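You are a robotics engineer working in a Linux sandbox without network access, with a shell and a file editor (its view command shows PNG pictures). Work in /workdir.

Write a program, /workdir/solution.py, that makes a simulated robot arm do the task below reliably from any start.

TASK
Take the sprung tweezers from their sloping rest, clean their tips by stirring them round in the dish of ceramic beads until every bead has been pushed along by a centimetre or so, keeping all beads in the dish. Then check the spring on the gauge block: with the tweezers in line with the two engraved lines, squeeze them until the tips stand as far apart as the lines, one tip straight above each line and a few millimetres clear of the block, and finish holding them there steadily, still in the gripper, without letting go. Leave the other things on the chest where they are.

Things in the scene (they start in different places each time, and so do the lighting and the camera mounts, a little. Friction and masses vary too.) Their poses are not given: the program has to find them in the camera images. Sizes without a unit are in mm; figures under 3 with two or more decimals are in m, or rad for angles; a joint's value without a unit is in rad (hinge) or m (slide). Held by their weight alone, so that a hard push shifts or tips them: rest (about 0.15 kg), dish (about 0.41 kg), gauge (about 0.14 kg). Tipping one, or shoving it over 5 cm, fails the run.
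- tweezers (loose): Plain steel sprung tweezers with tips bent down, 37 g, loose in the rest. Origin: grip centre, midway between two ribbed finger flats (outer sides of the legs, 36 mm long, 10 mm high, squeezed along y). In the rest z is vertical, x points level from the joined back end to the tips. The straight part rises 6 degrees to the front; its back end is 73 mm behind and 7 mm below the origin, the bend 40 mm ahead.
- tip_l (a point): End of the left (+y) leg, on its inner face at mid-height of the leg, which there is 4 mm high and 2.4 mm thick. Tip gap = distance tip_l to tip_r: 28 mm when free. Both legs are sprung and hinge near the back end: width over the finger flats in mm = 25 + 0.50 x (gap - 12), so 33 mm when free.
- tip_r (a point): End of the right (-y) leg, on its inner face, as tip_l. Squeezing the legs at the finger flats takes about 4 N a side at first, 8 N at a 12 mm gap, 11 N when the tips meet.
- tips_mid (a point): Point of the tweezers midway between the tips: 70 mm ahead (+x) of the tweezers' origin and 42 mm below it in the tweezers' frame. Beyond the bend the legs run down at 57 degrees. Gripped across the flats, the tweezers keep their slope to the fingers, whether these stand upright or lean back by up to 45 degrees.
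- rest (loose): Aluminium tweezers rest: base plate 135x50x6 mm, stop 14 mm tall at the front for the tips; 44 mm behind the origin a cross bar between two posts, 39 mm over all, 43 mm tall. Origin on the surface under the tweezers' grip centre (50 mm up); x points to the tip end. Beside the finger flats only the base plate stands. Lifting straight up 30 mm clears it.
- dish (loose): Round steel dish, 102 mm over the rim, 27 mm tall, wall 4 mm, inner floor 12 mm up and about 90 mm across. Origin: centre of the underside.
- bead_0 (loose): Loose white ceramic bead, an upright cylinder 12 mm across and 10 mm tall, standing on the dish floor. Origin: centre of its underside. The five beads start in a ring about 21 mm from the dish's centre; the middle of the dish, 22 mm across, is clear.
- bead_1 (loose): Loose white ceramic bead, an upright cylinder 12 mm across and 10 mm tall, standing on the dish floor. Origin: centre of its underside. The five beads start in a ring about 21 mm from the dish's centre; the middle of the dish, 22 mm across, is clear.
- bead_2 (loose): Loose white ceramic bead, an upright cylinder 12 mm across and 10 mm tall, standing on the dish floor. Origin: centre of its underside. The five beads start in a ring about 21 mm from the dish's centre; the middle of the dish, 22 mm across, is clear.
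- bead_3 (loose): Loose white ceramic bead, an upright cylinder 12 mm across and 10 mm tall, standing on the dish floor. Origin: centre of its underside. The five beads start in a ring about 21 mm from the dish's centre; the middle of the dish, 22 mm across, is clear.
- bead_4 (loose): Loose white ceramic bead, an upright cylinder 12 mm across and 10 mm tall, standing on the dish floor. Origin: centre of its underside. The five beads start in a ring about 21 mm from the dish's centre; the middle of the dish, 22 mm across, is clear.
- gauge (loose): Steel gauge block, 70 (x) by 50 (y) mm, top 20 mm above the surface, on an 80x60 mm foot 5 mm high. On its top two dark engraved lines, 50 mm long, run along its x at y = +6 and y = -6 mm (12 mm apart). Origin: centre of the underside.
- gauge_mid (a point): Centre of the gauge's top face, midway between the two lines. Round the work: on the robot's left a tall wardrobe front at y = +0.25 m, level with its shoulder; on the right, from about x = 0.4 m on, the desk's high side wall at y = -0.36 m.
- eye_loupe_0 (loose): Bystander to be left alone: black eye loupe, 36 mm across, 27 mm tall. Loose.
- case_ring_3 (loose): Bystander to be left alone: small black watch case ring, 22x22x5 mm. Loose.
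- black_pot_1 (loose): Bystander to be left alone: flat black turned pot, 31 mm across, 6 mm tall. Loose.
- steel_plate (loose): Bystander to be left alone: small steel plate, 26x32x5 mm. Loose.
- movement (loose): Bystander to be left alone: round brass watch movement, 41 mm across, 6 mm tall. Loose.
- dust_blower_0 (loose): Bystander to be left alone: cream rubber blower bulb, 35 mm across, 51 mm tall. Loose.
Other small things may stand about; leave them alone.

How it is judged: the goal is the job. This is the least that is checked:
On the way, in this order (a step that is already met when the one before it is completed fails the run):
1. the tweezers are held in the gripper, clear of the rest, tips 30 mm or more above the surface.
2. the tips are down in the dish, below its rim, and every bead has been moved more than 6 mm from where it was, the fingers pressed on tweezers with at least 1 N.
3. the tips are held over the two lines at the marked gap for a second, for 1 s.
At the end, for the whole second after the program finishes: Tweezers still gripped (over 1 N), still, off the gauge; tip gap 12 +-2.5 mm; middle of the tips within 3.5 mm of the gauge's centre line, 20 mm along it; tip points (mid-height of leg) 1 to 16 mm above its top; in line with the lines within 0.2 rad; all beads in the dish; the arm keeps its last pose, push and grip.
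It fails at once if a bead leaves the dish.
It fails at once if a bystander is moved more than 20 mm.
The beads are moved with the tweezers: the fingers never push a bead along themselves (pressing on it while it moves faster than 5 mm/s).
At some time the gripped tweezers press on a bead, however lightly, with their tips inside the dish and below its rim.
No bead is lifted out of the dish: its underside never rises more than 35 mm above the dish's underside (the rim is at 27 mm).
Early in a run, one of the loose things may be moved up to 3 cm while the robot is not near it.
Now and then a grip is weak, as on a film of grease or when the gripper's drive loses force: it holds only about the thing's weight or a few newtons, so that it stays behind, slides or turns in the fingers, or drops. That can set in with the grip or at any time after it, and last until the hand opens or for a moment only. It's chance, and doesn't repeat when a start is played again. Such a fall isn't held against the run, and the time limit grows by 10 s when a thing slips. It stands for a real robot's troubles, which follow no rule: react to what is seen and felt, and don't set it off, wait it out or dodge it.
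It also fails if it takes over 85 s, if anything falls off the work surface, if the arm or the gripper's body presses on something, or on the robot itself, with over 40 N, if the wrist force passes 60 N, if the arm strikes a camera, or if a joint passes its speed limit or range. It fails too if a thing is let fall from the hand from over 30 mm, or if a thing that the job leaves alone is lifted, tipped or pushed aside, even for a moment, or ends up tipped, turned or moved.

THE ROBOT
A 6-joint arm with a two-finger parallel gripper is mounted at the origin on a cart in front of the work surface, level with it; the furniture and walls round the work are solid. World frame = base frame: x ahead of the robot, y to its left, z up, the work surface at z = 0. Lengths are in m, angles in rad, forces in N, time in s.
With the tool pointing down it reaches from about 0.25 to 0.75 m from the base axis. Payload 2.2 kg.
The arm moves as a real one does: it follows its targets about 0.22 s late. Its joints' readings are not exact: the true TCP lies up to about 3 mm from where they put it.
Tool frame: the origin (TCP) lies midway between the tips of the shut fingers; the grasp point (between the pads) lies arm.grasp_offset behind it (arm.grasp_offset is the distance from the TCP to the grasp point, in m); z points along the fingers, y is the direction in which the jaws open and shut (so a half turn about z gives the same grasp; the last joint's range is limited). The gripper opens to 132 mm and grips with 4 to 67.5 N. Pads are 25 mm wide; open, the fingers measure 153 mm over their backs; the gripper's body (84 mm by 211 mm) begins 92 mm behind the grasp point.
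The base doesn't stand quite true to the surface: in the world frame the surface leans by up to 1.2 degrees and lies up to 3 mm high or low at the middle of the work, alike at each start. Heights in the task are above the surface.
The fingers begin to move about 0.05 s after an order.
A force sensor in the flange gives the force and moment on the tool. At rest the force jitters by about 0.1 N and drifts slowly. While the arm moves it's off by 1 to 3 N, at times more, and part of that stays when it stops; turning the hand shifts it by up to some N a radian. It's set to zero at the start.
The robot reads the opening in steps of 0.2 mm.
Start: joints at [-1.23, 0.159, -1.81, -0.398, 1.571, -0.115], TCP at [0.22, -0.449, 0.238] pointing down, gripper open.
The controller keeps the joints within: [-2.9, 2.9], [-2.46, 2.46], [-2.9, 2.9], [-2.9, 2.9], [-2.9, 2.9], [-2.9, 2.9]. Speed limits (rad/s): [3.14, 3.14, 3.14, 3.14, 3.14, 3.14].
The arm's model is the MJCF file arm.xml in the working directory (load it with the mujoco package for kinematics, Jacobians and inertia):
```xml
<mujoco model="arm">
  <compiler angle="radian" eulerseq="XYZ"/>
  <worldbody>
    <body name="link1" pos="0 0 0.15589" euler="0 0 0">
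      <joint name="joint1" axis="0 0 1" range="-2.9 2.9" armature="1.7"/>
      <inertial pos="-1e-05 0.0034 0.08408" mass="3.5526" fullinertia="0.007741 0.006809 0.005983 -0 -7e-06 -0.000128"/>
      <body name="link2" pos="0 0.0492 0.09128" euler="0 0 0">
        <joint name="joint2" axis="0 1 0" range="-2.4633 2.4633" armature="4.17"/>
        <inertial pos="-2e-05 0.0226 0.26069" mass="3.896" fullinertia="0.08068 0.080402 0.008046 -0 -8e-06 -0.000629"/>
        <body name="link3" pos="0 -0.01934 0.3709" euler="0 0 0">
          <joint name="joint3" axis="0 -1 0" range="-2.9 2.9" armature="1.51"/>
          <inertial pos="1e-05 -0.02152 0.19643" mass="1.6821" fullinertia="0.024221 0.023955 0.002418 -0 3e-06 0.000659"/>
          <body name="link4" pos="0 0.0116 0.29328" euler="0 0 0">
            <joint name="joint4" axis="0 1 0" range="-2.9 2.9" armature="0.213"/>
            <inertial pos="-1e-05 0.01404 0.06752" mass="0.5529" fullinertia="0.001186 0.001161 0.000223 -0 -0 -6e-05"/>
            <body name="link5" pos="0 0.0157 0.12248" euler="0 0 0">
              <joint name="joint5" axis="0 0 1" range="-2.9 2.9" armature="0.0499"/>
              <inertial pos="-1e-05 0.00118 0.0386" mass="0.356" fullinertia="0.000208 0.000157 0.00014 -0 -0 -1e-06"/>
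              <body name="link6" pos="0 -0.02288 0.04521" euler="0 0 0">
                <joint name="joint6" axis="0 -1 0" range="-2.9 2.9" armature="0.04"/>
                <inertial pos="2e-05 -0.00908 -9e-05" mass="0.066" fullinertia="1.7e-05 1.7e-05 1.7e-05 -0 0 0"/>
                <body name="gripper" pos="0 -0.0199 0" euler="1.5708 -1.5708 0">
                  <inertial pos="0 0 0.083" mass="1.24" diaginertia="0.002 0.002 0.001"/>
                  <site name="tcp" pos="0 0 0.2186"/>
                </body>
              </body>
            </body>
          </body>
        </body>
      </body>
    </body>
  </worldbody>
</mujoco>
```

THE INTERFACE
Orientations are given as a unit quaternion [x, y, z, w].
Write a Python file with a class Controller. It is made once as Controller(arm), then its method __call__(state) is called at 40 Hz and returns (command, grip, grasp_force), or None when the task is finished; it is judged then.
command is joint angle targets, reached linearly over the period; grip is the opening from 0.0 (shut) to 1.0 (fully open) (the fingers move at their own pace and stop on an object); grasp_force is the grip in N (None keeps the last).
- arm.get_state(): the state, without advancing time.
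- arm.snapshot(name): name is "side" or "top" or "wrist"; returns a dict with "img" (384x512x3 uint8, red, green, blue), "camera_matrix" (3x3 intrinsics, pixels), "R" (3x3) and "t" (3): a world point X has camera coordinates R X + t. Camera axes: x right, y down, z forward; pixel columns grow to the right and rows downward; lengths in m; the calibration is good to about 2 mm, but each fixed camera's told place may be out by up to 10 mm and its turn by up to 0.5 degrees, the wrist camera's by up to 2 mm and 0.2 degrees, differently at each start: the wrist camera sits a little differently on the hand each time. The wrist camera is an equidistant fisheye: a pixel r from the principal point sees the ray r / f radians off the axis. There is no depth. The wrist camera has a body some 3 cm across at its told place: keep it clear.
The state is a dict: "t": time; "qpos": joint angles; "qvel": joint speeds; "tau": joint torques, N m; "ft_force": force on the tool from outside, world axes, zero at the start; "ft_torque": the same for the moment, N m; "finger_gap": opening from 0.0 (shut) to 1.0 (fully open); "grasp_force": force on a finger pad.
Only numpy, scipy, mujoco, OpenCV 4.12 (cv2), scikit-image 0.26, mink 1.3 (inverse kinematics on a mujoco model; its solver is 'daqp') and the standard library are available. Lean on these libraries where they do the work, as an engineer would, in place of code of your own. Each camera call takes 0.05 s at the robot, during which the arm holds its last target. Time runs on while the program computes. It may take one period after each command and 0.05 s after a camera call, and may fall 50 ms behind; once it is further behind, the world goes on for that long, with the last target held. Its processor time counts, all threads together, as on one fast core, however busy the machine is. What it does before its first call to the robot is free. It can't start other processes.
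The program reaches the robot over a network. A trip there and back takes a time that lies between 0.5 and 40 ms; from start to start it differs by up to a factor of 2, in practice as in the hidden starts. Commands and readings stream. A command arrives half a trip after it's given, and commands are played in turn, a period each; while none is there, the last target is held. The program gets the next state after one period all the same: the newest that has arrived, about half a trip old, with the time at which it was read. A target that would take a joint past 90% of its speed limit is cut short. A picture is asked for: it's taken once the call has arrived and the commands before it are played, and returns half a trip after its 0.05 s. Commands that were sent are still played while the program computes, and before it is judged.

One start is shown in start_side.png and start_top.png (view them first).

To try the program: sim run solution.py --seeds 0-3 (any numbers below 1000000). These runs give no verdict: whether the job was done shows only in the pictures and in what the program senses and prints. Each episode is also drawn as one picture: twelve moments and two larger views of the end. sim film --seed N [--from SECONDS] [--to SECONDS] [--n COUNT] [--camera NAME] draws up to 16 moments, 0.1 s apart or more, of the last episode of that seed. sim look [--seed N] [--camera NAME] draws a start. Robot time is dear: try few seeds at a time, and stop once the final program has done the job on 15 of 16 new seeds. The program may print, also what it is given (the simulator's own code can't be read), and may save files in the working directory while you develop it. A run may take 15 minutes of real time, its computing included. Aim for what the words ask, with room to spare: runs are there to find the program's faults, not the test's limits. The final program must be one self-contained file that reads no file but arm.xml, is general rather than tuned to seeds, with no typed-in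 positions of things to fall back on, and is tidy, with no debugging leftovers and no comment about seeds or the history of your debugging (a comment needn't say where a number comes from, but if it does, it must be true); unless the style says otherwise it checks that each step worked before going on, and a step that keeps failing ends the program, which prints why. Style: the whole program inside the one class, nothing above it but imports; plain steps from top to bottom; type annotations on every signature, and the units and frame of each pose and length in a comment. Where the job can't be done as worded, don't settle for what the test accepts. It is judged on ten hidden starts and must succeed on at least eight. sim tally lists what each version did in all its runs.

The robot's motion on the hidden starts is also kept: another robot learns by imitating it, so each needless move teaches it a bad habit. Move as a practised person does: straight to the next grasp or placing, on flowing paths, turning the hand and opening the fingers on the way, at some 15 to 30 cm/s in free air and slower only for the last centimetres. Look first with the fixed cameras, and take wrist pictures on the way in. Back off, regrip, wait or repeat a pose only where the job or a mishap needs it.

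View /workdir/start_side.png

View /workdir/start_top.png

```bash
cd /workdir; ls -la; cat arm.xml; sim --help; sim run --help; sim look --help; sim film --help; nproc; python -V
```

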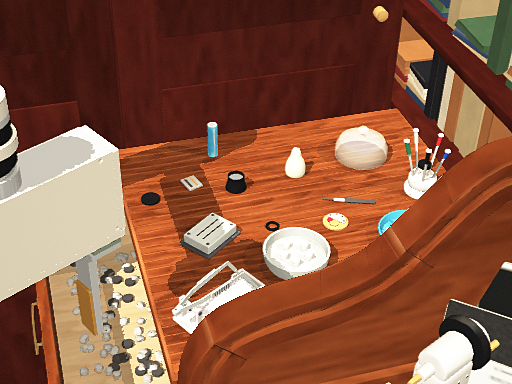

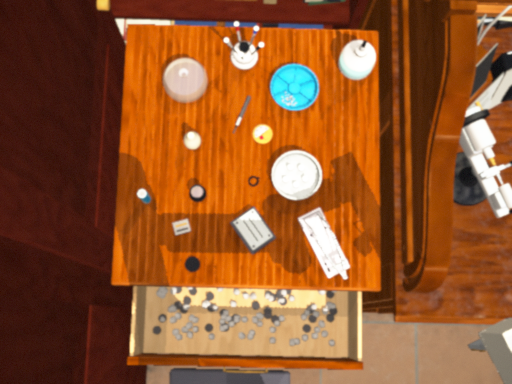

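```text
total 640
drwxr-xr-x  3 agent agent   4096 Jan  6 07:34 .
drwxr-xr-x 23 root  root    4096 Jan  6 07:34 ..
-rw-r--r--  1 agent agent   2059 Jan  1  1970 arm.xml
drwxr-xr-x  2 agent agent   4096 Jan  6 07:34 pics
-rw-r--r--  1 agent agent 325153 Jan  1  1970 start_side.png
-rw-r--r--  1 agent agent 308010 Jan  1  1970 start_top.png
<mujoco model="arm">
  <compiler angle="radian" eulerseq="XYZ"/>
  <worldbody>
    <body name="link1" pos="0 0 0.15589" euler="0 0 0">
      <joint name="joint1" axis="0 0 1" range="-2.9 2.9" armature="1.7"/>
      <inertial pos="-1e-05 0.0034 0.08408" mass="3.5526" fullinertia="0.007741 0.006809 0.005983 -0 -7e-06 -0.000128"/>
      <body name="link2" pos="0 0.0492 0.09128" euler="0 0 0">
        <joint name="joint2" axis="0 1 0" range="-2.4633 2.4633" armature="4.17"/>
        <inertial pos="-2e-05 0.0226 0.26069" mass="3.896" fullinertia="0.08068 0.080402 0.008046 -0 -8e-06 -0.000629"/>
        <body name="link3" pos="0 -0.01934 0.3709" euler="0 0 0">
          <joint name="joint3" axis="0 -1 0" range="-2.9 2.9" armature="1.51"/>
          <inertial pos="1e-05 -0.02152 0.19643" mass="1.6821" fullinertia="0.024221 0.023955 0.002418 -0 3e-06 0.000659"/>
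          <body name="link4" pos="0 0.0116 0.29328" euler="0 0 0">
            <joint name="joint4" axis="0 1 0" range="-2.9 2.9" armature="0.213"/>
            <inertial pos="-1e-05 0.01404 0.06752" mass="0.5529" fullinertia="0.001186 0.001161 0.000223 -0 -0 -6e-05"/>
            <body name="link5" pos="0 0.0157 0.12248" euler="0 0 0">
              <joint name="joint5" axis="0 0 1" range="-2.9 2.9" armature="0.0499"/>
              <inertial pos="-1e-05 0.00118 0.0386" mass="0.356" fullinertia="0.000208 0.000157 0.00014 -0 -0 -1e-06"/>
              <body name="link6" pos="0 -0.02288 0.04521" euler="0 0 0">
                <joint name="joint6" axis="0 -1 0" range="-2.9 2.9" armature="0.04"/>
                <inertial pos="2e-05 -0.00908 -9e-05" mass="0.066" fullinertia="1.7e-05 1.7e-05 1.7e-05 -0 0 0"/>
                <body name="gripper" pos="0 -0.0199 0" euler="1.5708 -1.5708 0">
                  <inertial pos="0 0 0.083" mass="1.24" diaginertia="0.002 0.002 0.001"/>
                  <site name="tcp" pos="0 0 0.2186"/>
                </body>
              </body>
            </body>
          </body>
        </body>
      </body>
    </body>
  </worldbody>
</mujoco>usage: sim [-h] {run,look,film,tally} ...

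positional arguments:
  {run,look,film,tally}

options:
  -h, --help            show this help message and exit
usage: sim run [-h] [--seeds SEEDS] [--film] program

positional arguments:
  program

options:
  -h, --help     show this help message and exit
  --seeds SEEDS
  --film
usage: sim look [-h] [--seed SEED] [--camera CAMERA]

options:
  -h, --help       show this help message and exit
  --seed SEED
  --camera CAMERA
usage: sim film [-h] [--seed SEED] [--from START] [--to STOP] [--n N]
                [--camera CAMERA]

options:
  -h, --help       show this help message and exit
  --seed SEED
  --from START
  --to STOP
  --n N
  --camera CAMERA
4
Python 3.13.15
```

```bash
cd /workdir; mkdir -p dev data; cat > dev/grab.py <<'E'
import numpy as np, pickle, time, os
class Controller:
    def __init__(self, arm):
        self.arm=arm
        print([a for a in dir(arm) if not a.startswith('_')], arm.grasp_offset)
    def __call__(self, s):
        d={n:self.arm.snapshot(n) for n in ('top','side','wrist')}
        d['state']=s
        k=len([f for f in os.listdir('/workdir/data') if f.startswith('start')])
        pickle.dump(d,open(f'/workdir/data/start_{time.time_ns()}.pkl','wb'))
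        np.set_printoptions(precision=4,suppress=True)
        print(s)
        for n in ('top','side','wrist'):
            print(n,d[n].keys(),d[n]['camera_matrix'].ravel(),d[n]['R'].ravel(),-d[n]['R'].T@d[n]['t'])
        return None
E
sim run dev/grab.py --seeds 0-3; ls data pics; sim look --seed 5 --camera top; sim tally
```

```text
seed 0: ran (1.56 s)
  peaks (forces smoothed over 0.04 s; joint_speed as a share of its limit): {'wrist_N': 0.18, 'joint_speed': 0.0}
  printed:
    ['MotionError', 'get_state', 'grasp_offset', 'snapshot'] 0.0115
    {'t': 0.0, 'qpos': array([-1.2296,  0.1595, -1.8106, -0.3971,  1.5708, -0.1146]), 'qvel': array([ 0.0017, -0.0009, -0.0035, -0.0017, -0.0028, -0.0003]), 'tau': array([ -0.0696, -23.0521,  16.3934,  -2.9878,  -0.0062,   0.0022]), 'ft_force': array([0., 0., 0.]), 'ft_torque': array([-0.    , -0.0005,  0.0003]), 'grasp_force': 0.0, 'finger_gap': 1.00074040495618}
    top dict_keys(['img', 'camera_matrix', 'R', 't']) [676.8778   0.     253.8705   0.     676.8778 194.3246   0.       0.
       1.    ] [-0.0003 -1.      0.004  -0.9812 -0.0005 -0.1932  0.1932 -0.0039 -0.9812] [ 0.3199 -0.0294  1.354 ]
    side dict_keys(['img', 'camera_matrix', 'R', 't']) [849.5639   0.     254.3765   0.     849.5639 193.4794   0.       0.
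       1.    ] [ 0.9537 -0.3004 -0.0151 -0.1977 -0.5881 -0.7843  0.2267  0.751  -0.6202] [ 0.2544 -1.0418  0.8733]
    wrist dict_keys(['img', 'camera_matrix', 'R', 't']) [346.5889   0.     254.827    0.     346.5889 189.0506   0.       0.
       1.    ] [-0.8977 -0.4406  0.0007 -0.427   0.8703  0.2456 -0.1089  0.2201 -0.9694] [ 0.2485 -0.5217  0.4351]
seed 1: ran (1.51 s)
  peaks (forces smoothed over 0.04 s; joint_speed as a share of its limit): {'wrist_N': 0.18, 'joint_speed': 0.0}
  printed:
    ['MotionError', 'get_state', 'grasp_offset', 'snapshot'] 0.0115
    {'t': 0.0, 'qpos': array([-1.2296,  0.1595, -1.8106, -0.3971,  1.5708, -0.1146]), 'qvel': array([-0.0005,  0.0006, -0.003 , -0.0005,  0.0033,  0.0025]), 'tau': array([ -0.0685, -23.0592,  16.3961,  -2.987 ,  -0.0002,   0.005 ]), 'ft_force': array([0., 0., 0.]), 'ft_torque': array([0.006 , 0.004 , 0.0023]), 'grasp_force': 0.0, 'finger_gap': 1.00074040495618}
    top dict_keys(['img', 'camera_matrix', 'R', 't']) [676.8778   0.     253.8705   0.     676.8778 194.3246   0.       0.
       1.    ] [-0.0189 -0.9998  0.0027 -0.9854  0.0182 -0.1695  0.1694 -0.0059 -0.9855] [ 0.3148 -0.0386  1.3464]
    side dict_keys(['img', 'camera_matrix', 'R', 't']) [849.5639   0.     254.3765   0.     849.5639 193.4794   0.       0.
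       1.    ] [ 0.9589 -0.2839 -0.0027 -0.1855 -0.6195 -0.7628  0.2149  0.7319 -0.6466] [ 0.2719 -1.0372  0.8971]
    wrist dict_keys(['img', 'camera_matrix', 'R', 't']) [346.5889   0.     254.827    0.     346.5889 189.0506   0.       0.
       1.    ] [-0.8977 -0.4406  0.0007 -0.427   0.8703  0.2456 -0.1089  0.2201 -0.9694] [ 0.2485 -0.5217  0.4351]
seed 2: ran (1.54 s)
  peaks (forces smoothed over 0.04 s; joint_speed as a share of its limit): {'wrist_N': 0.18, 'joint_speed': 0.0}
  printed:
    ['MotionError', 'get_state', 'grasp_offset', 'snapshot'] 0.0115
    {'t': 0.0, 'qpos': array([-1.2296,  0.1595, -1.8106, -0.3971,  1.5708, -0.1146]), 'qvel': array([-0.0009, -0.0014,  0.0017,  0.0008,  0.0017, -0.0026]), 'tau': array([ -0.0696, -23.0639,  16.3932,  -2.9879,  -0.0057,  -0.0039]), 'ft_force': array([0., 0., 0.]), 'ft_torque': array([-0.0001,  0.0009,  0.0007]), 'grasp_force': 0.0, 'finger_gap': 1.00074040495618}
    top dict_keys(['img', 'camera_matrix', 'R', 't']) [676.8778   0.     253.8705   0.     676.8778 194.3246   0.       0.
       1.    ] [-0.0296 -0.9995 -0.0075 -0.9812  0.0304 -0.1904  0.1905  0.0018 -0.9817] [ 0.3043 -0.048   1.3796]
    side dict_keys(['img', 'camera_matrix', 'R', 't']) [849.5639   0.     254.3765   0.     849.5639 193.4794   0.       0.
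       1.    ] [ 0.9579 -0.2869 -0.0049 -0.1794 -0.5853 -0.7907  0.224   0.7583 -0.6122] [ 0.2781 -1.0398  0.893 ]
    wrist dict_keys(['img', 'camera_matrix', 'R', 't']) [346.5889   0.     254.827    0.     346.5889 189.0506   0.       0.
       1.    ] [-0.8977 -0.4406  0.0007 -0.427   0.8703  0.2456 -0.1089  0.2201 -0.9694] [ 0.2485 -0.5217  0.4351]
seed 3: ran (1.52 s)
  peaks (forces smoothed over 0.04 s; joint_speed as a share of its limit): {'wrist_N': 0.18, 'joint_speed': 0.0}
  printed:
    ['MotionError', 'get_state', 'grasp_offset', 'snapshot'] 0.0115
    {'t': 0.0, 'qpos': array([-1.2296,  0.1595, -1.8106, -0.3971,  1.5708, -0.1146]), 'qvel': array([-0.0014,  0.0016,  0.    ,  0.0014, -0.0008, -0.0018]), 'tau': array([ -0.0741, -23.0719,  16.392 ,  -2.9818,  -0.0031,  -0.0008]), 'ft_force': array([0., 0., 0.]), 'ft_torque': array([-0.0047,  0.0007,  0.0036]), 'grasp_force': 0.0, 'finger_gap': 1.00074040495618}
    top dict_keys(['img', 'camera_matrix', 'R', 't']) [676.8778   0.     253.8705   0.     676.8778 194.3246   0.       0.
       1.    ] [-0.0122 -0.9999 -0.0008 -0.9843  0.0121 -0.1763  0.1763 -0.0013 -0.9843] [ 0.3191 -0.0482  1.3738]
    side dict_keys(['img', 'camera_matrix', 'R', 't']) [849.5639   0.     254.3765   0.     849.5639 193.4794   0.       0.
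       1.    ] [ 0.9602 -0.2774  0.0327 -0.1498 -0.6103 -0.7779  0.2357  0.742  -0.6276] [ 0.2538 -1.0405  0.8902]
    wrist dict_keys(['img', 'camera_matrix', 'R', 't']) [346.5889   0.     254.827    0.     346.5889 189.0506   0.       0.
       1.    ] [-0.8977 -0.4406  0.0007 -0.427   0.8703  0.2456 -0.1089  0.2201 -0.9694] [ 0.2485 -0.5217  0.4351]
4 run
data:
start_1799220910704725847.pkl
start_1799220910709678184.pkl
start_1799220910737688556.pkl
start_1799220910786113828.pkl

pics:
picture: /workdir/pics/look_1.png
version 1, dev/grab.py: 4 runs, on seeds 0-3; peak wrist force 0 N, highest fall 0 mm, largest shift of a thing to be left alone 0 mm
The program as it stands hasn't run.
```

```bash
cd /workdir; cat > dev/m.py <<'E'
import pickle,glob,cv2,numpy as np
fs=sorted(glob.glob('data/start*'))
D=[pickle.load(open(f,'rb')) for f in fs]
rows=[np.hstack([d[n]['img'] for n in ('top','side','wrist')]) for d in D]
cv2.imwrite('pics/m.png',np.vstack(rows)[...,::-1])
cv2.imwrite('pics/m2.png',np.vstack([np.hstack([cv2.resize(d['top']['img'][100:310,160:400],None,fx=3.5,fy=3.5,interpolation=cv2.INTER_CUBIC) for d in D[i:i+2]]) for i in (0,2)])[...,::-1])
E
python dev/m.py
```

View /workdir/pics/m.png

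View /workdir/pics/m2.png

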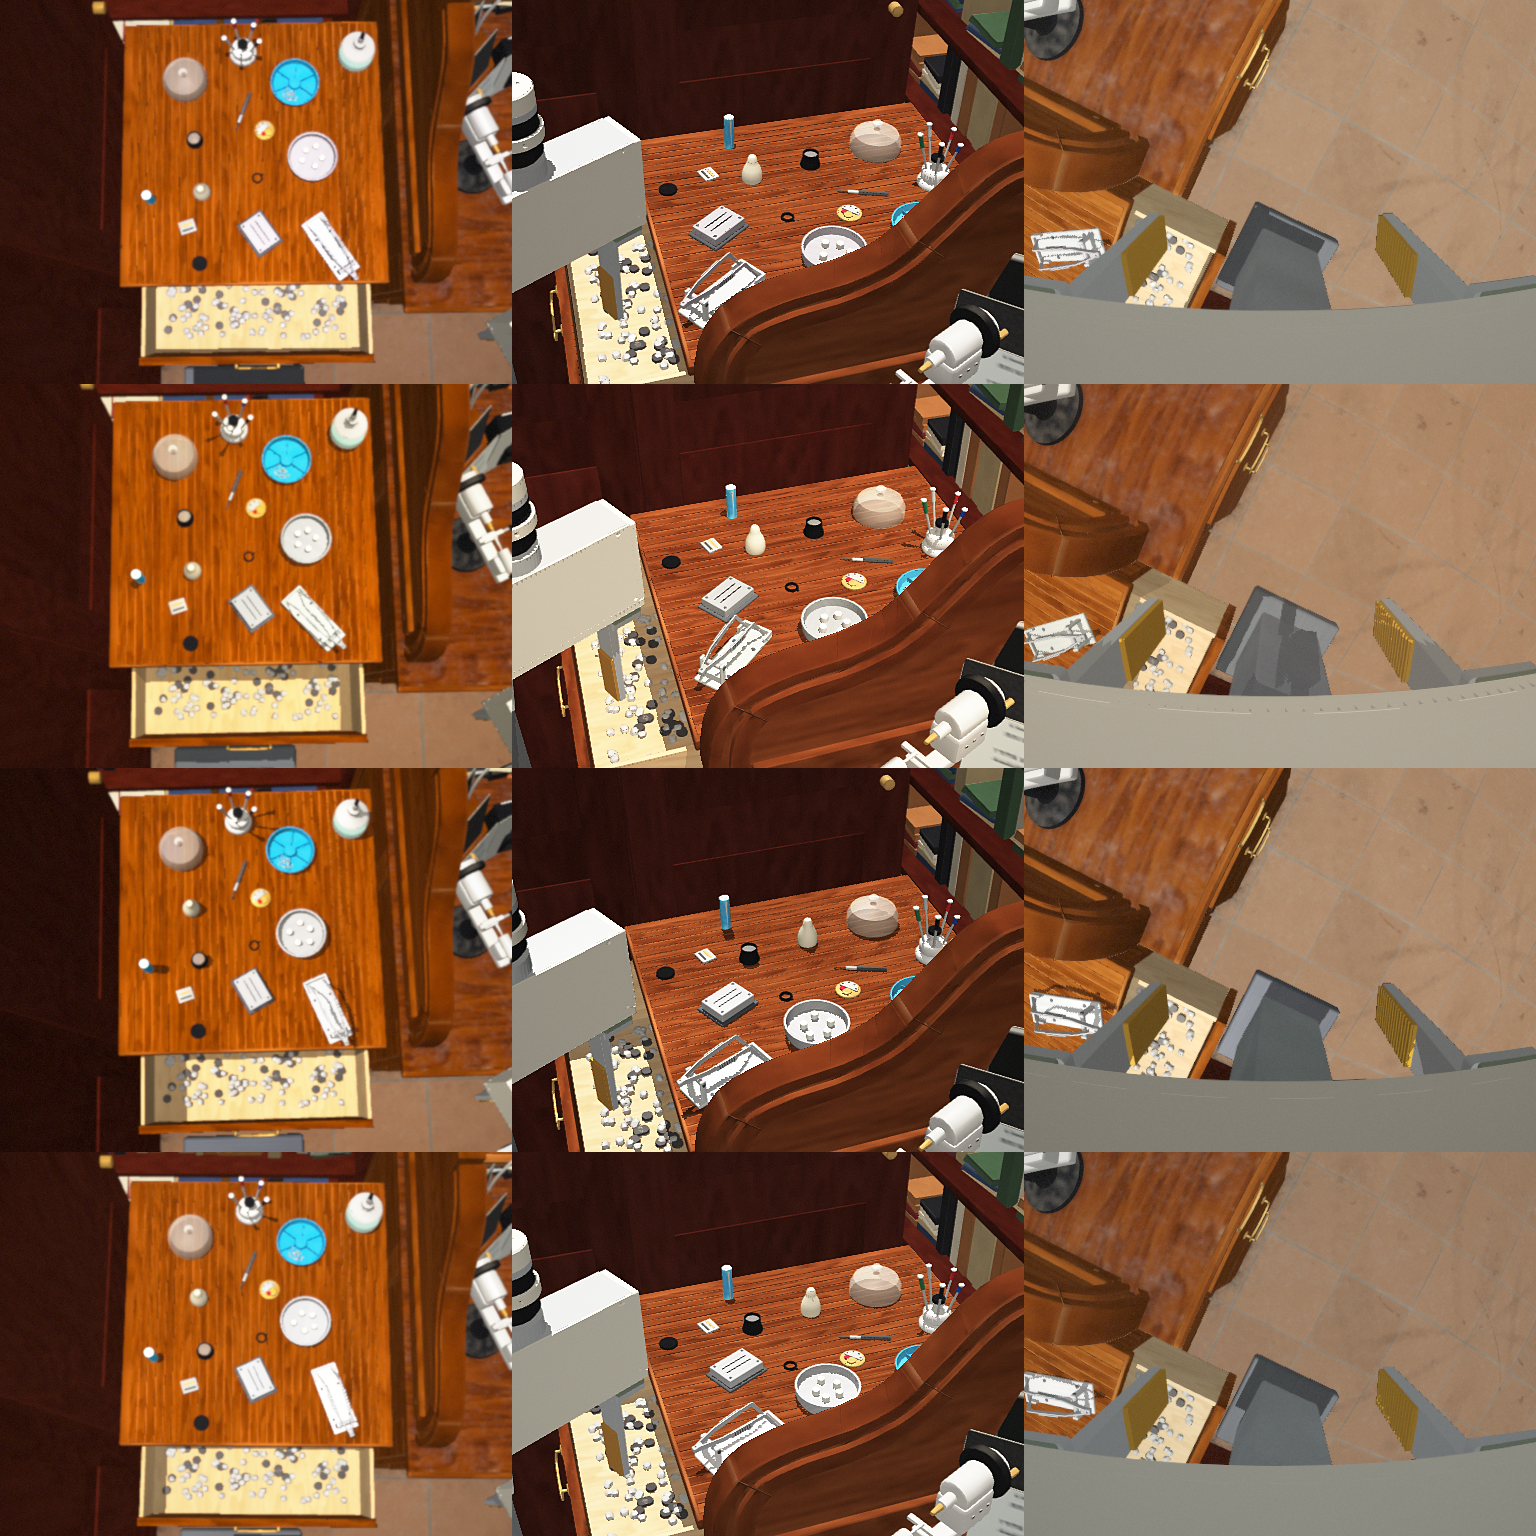

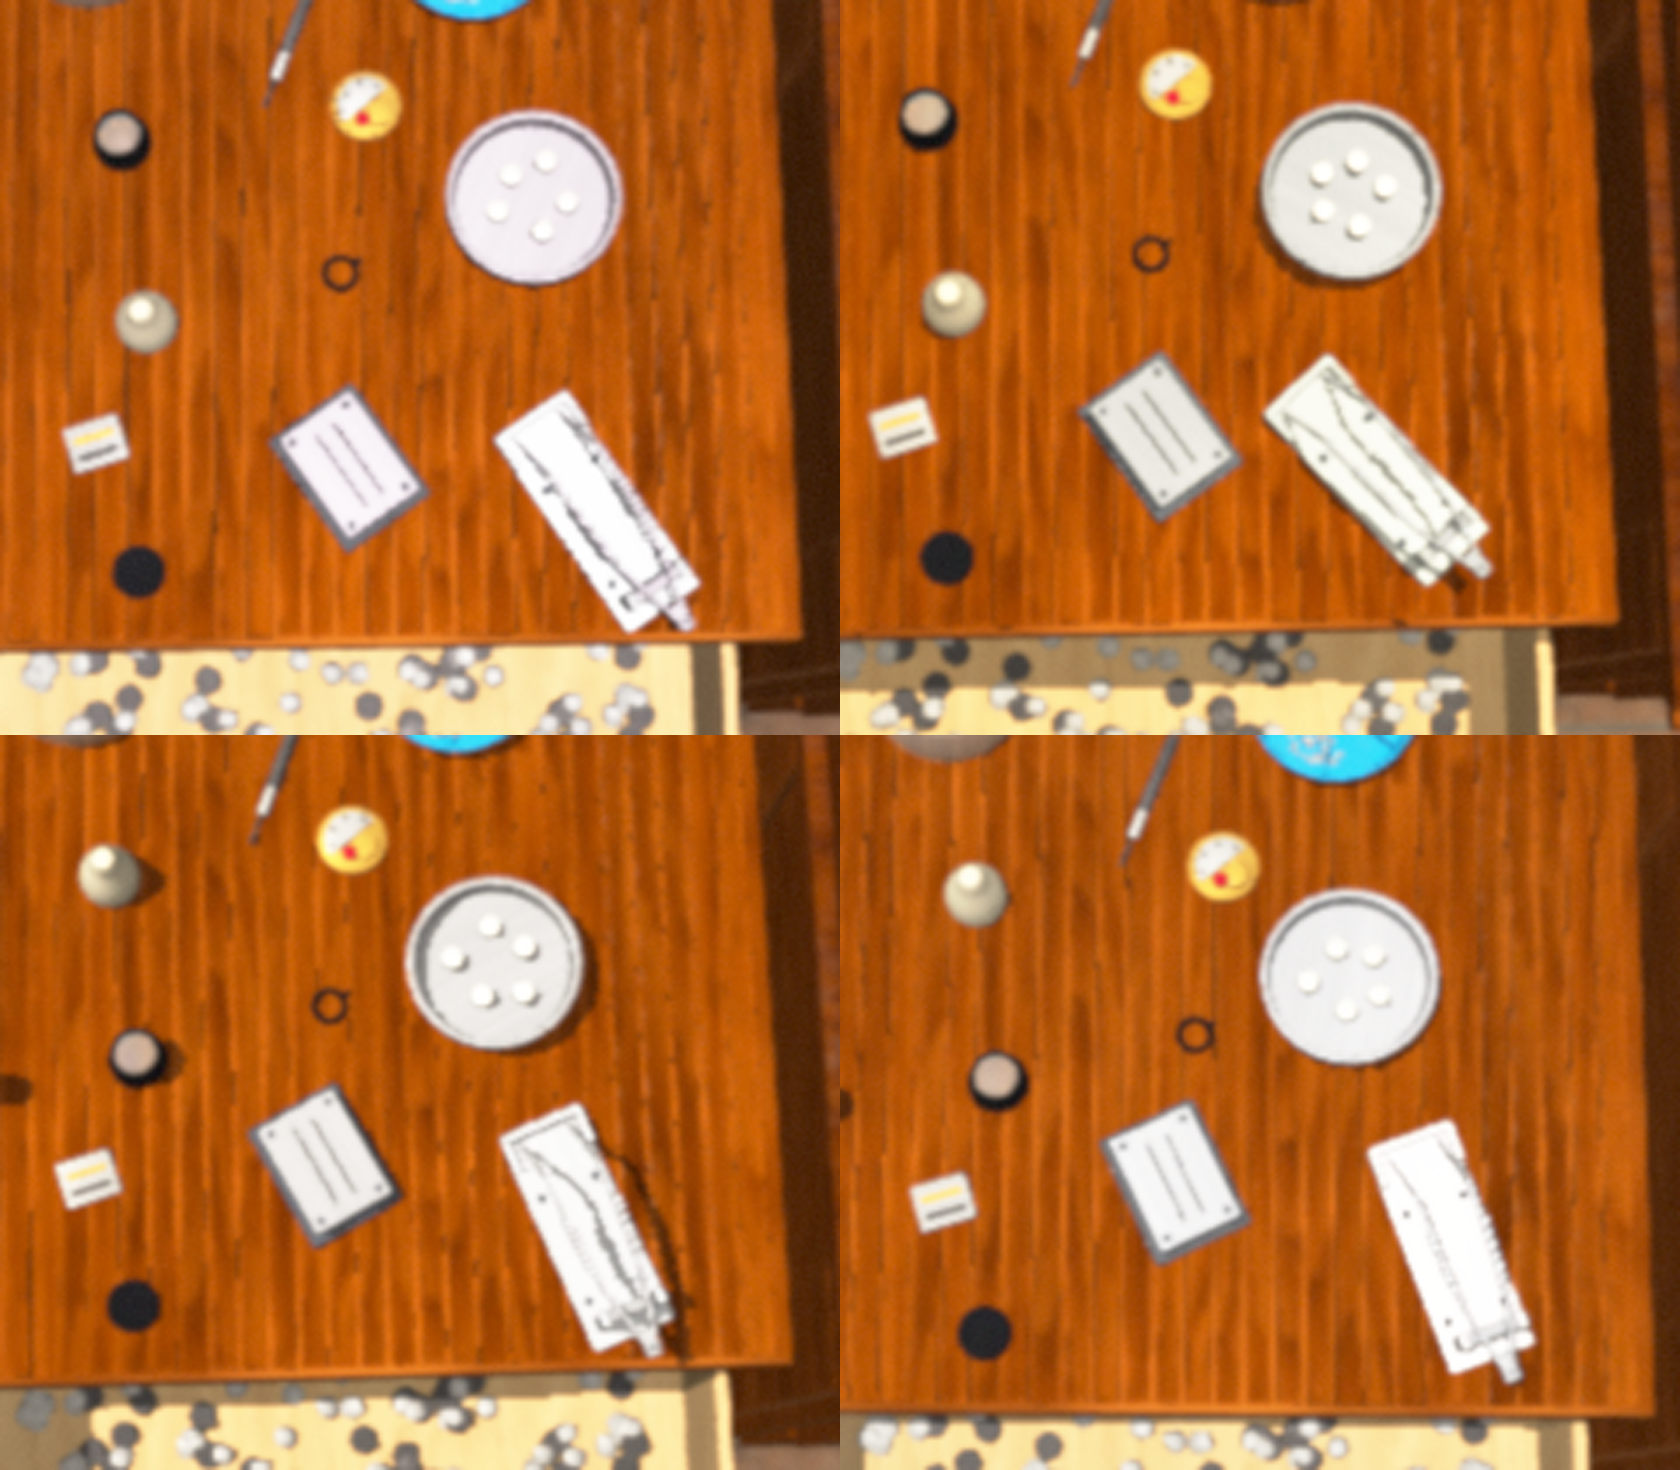

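```bash
cd /workdir; cat > dev/k.py <<'E'
import pickle,glob,cv2,numpy as np,mujoco
np.set_printoptions(precision=4,suppress=True)
D=[pickle.load(open(f,'rb')) for f in sorted(glob.glob('data/start*'))]
m=mujoco.MjModel.from_xml_path('arm.xml');d=mujoco.MjData(m)
d.qpos[:]=D[0]['state']['qpos'];mujoco.mj_kinematics(m,d)
R=d.site_xmat[0].reshape(3,3);p=d.site_xpos[0];print(R,p)
w=D[0]['wrist'];print(R.T@w['R'].T, R.T@(-w['R'].T@w['t']-p))
out=[]
for e in D:
    c=e['top'];img=c['img']
    xs=np.arange(0.9,0.2,-0.001);ys=np.arange(0.3,-0.5,-0.001)
    X,Y=np.meshgrid(xs,ys,indexing='ij')
    P=np.stack([X,Y,0*X+0.01],-1)@c['R'].T+c['t'];uv=(P/P[...,2:])@c['camera_matrix'].T
    r=cv2.remap(img,uv[...,0].astype('f4'),uv[...,1].astype('f4'),cv2.INTER_LINEAR)
    f=r.astype(float);mk=((f[...,2]>0.6*f[...,0])&(f.max(-1)>60)).astype('u1')
    n,l,st,ce=cv2.connectedComponentsWithStats(mk)
    for i in range(1,n):
        if st[i,4]>2500:
            print(st[i,4],0.9-ce[i,1]/1000,0.3-ce[i,0]/1000,np.array(cv2.minAreaRect(cv2.findNonZero((l==i).astype('u1')))[1]))
    print()
    out.append(np.hstack([r,np.dstack([mk*255]*3)]))
cv2.imwrite('pics/m.png',np.vstack(out[:2])[...,::-1])
# desk wall profile on the plane y=-0.36 from the side camera
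c=D[0]['side'];C=-c['R'].T@c['t']
for uv in [(185,375),(195,340),(230,305),(300,275),(380,240),(420,190),(500,140)]:
    v=c['R'].T@np.linalg.solve(c['camera_matrix'],[*uv,1]);print(C+v*(-0.36-C[1])/v[1])
E
python dev/k.py
```

View /workdir/pics/m.png

```text
[[ 0.4402 -0.8979 -0.0007]
 [-0.8979 -0.4402  0.002 ]
 [-0.0021 -0.0003 -1.    ]] [ 0.2199 -0.4485  0.2376]
[[ 0.0005 -0.9699 -0.2435]
 [ 1.      0.0003  0.0011]
 [-0.001  -0.2435  0.9699]] [ 0.0779  0.0065 -0.1977]
2790 0.8703010752688172 -0.02864767025089604 [75. 60.]
5020 0.8657165338645418 -0.2709830677290837 [74. 79.]
6875 0.8128212363636363 0.09338036363636362 [95.817  90.1249]
8910 0.8043676767676768 -0.1383260381593715 [106. 105.]
8803 0.642970464614336 -0.17119163921390435 [104.6518 106.066 ]
4686 0.48356594110115236 -0.05992979086641059 [79.4258 60.4352]
7495 0.45476997998665775 -0.20324109406270846 [155.0729  54.2312]
48890 0.3177818367764369 -0.052363182654939666 [128.     409.9999]

2862 0.8624874213836479 -0.007530747728860976 [83.8466 59.8962]
5486 0.8580499453153482 -0.24962741523878967 [73.7343 91.2525]
5949 0.8076839805009246 0.11332526475037819 [86.7999 87.107 ]
8773 0.7941041832896387 -0.11764082981876212 [106. 104.]
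3502 0.6734117647058824 -0.48319503141062253 [141.  46.]
8618 0.6251587375261082 -0.1527501740543049 [104. 104.]
4643 0.48449709239715705 -0.03997781606719791 [79.2224 59.5698]
7258 0.46121769082391845 -0.16277418021493528 [154.4222  53.7063]
31317 0.2978876329150302 -0.02222818277612798 [378. 116.]
3438 0.20841623036649226 0.0015538103548574655 [233.  18.]

4536 0.8699794973544974 -0.2619034391534392 [67. 79.]
6238 0.8258406540557871 0.10598653414555945 [86.3383 91.6531]
9024 0.8130836657801419 -0.12943672429078018 [107.4802 105.3589]
8905 0.6301198203256597 -0.14508781583380126 [106.2525 105.6201]
4718 0.5118230182280628 -0.0404258160237389 [80.1648 60.0976]
7585 0.46944693473961774 -0.19227501647989453 [153.9685  55.0069]
40002 0.31847612619369037 -0.07001842407879605 [359.1743 129.5806]
3789 0.3010636051728689 -0.372434943256796 [253.5935 148.625 ]
5861 0.21292629244156291 -0.011234942842518358 [237.  26.]

2566 0.8732981293842557 -0.02420148090413099 [55. 62.]
4930 0.8668926977687627 -0.26583975659229214 [73. 80.]
6898 0.8196026384459264 0.09866657002029575 [95. 90.]
8901 0.8083975957757555 -0.13293068194584878 [106.066  104.6518]
8878 0.6382561387699932 -0.13945832394683488 [105.3589 105.3589]
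4723 0.5173870421342368 -0.03731441880160913 [80.0521 60.2175]
7609 0.47900210277303196 -0.1951771586279406 [154.5802  55.1592]
46807 0.31937391843100393 -0.049604268592304546 [399.9972 128.1018]
2784 0.3008071120689655 -0.3184112787356322 [157.421  124.7043]
2781 0.22157749011147065 0.0038385472851492075 [237.  15.]

[ 0.3882 -0.36    0.0358]
[ 0.4018 -0.36    0.0979]
[ 0.4453 -0.36    0.148 ]
[ 0.5315 -0.36    0.1773]
[ 0.6304 -0.36    0.2121]
[ 0.6712 -0.36    0.2811]
[ 0.7618 -0.36    0.3371]
```

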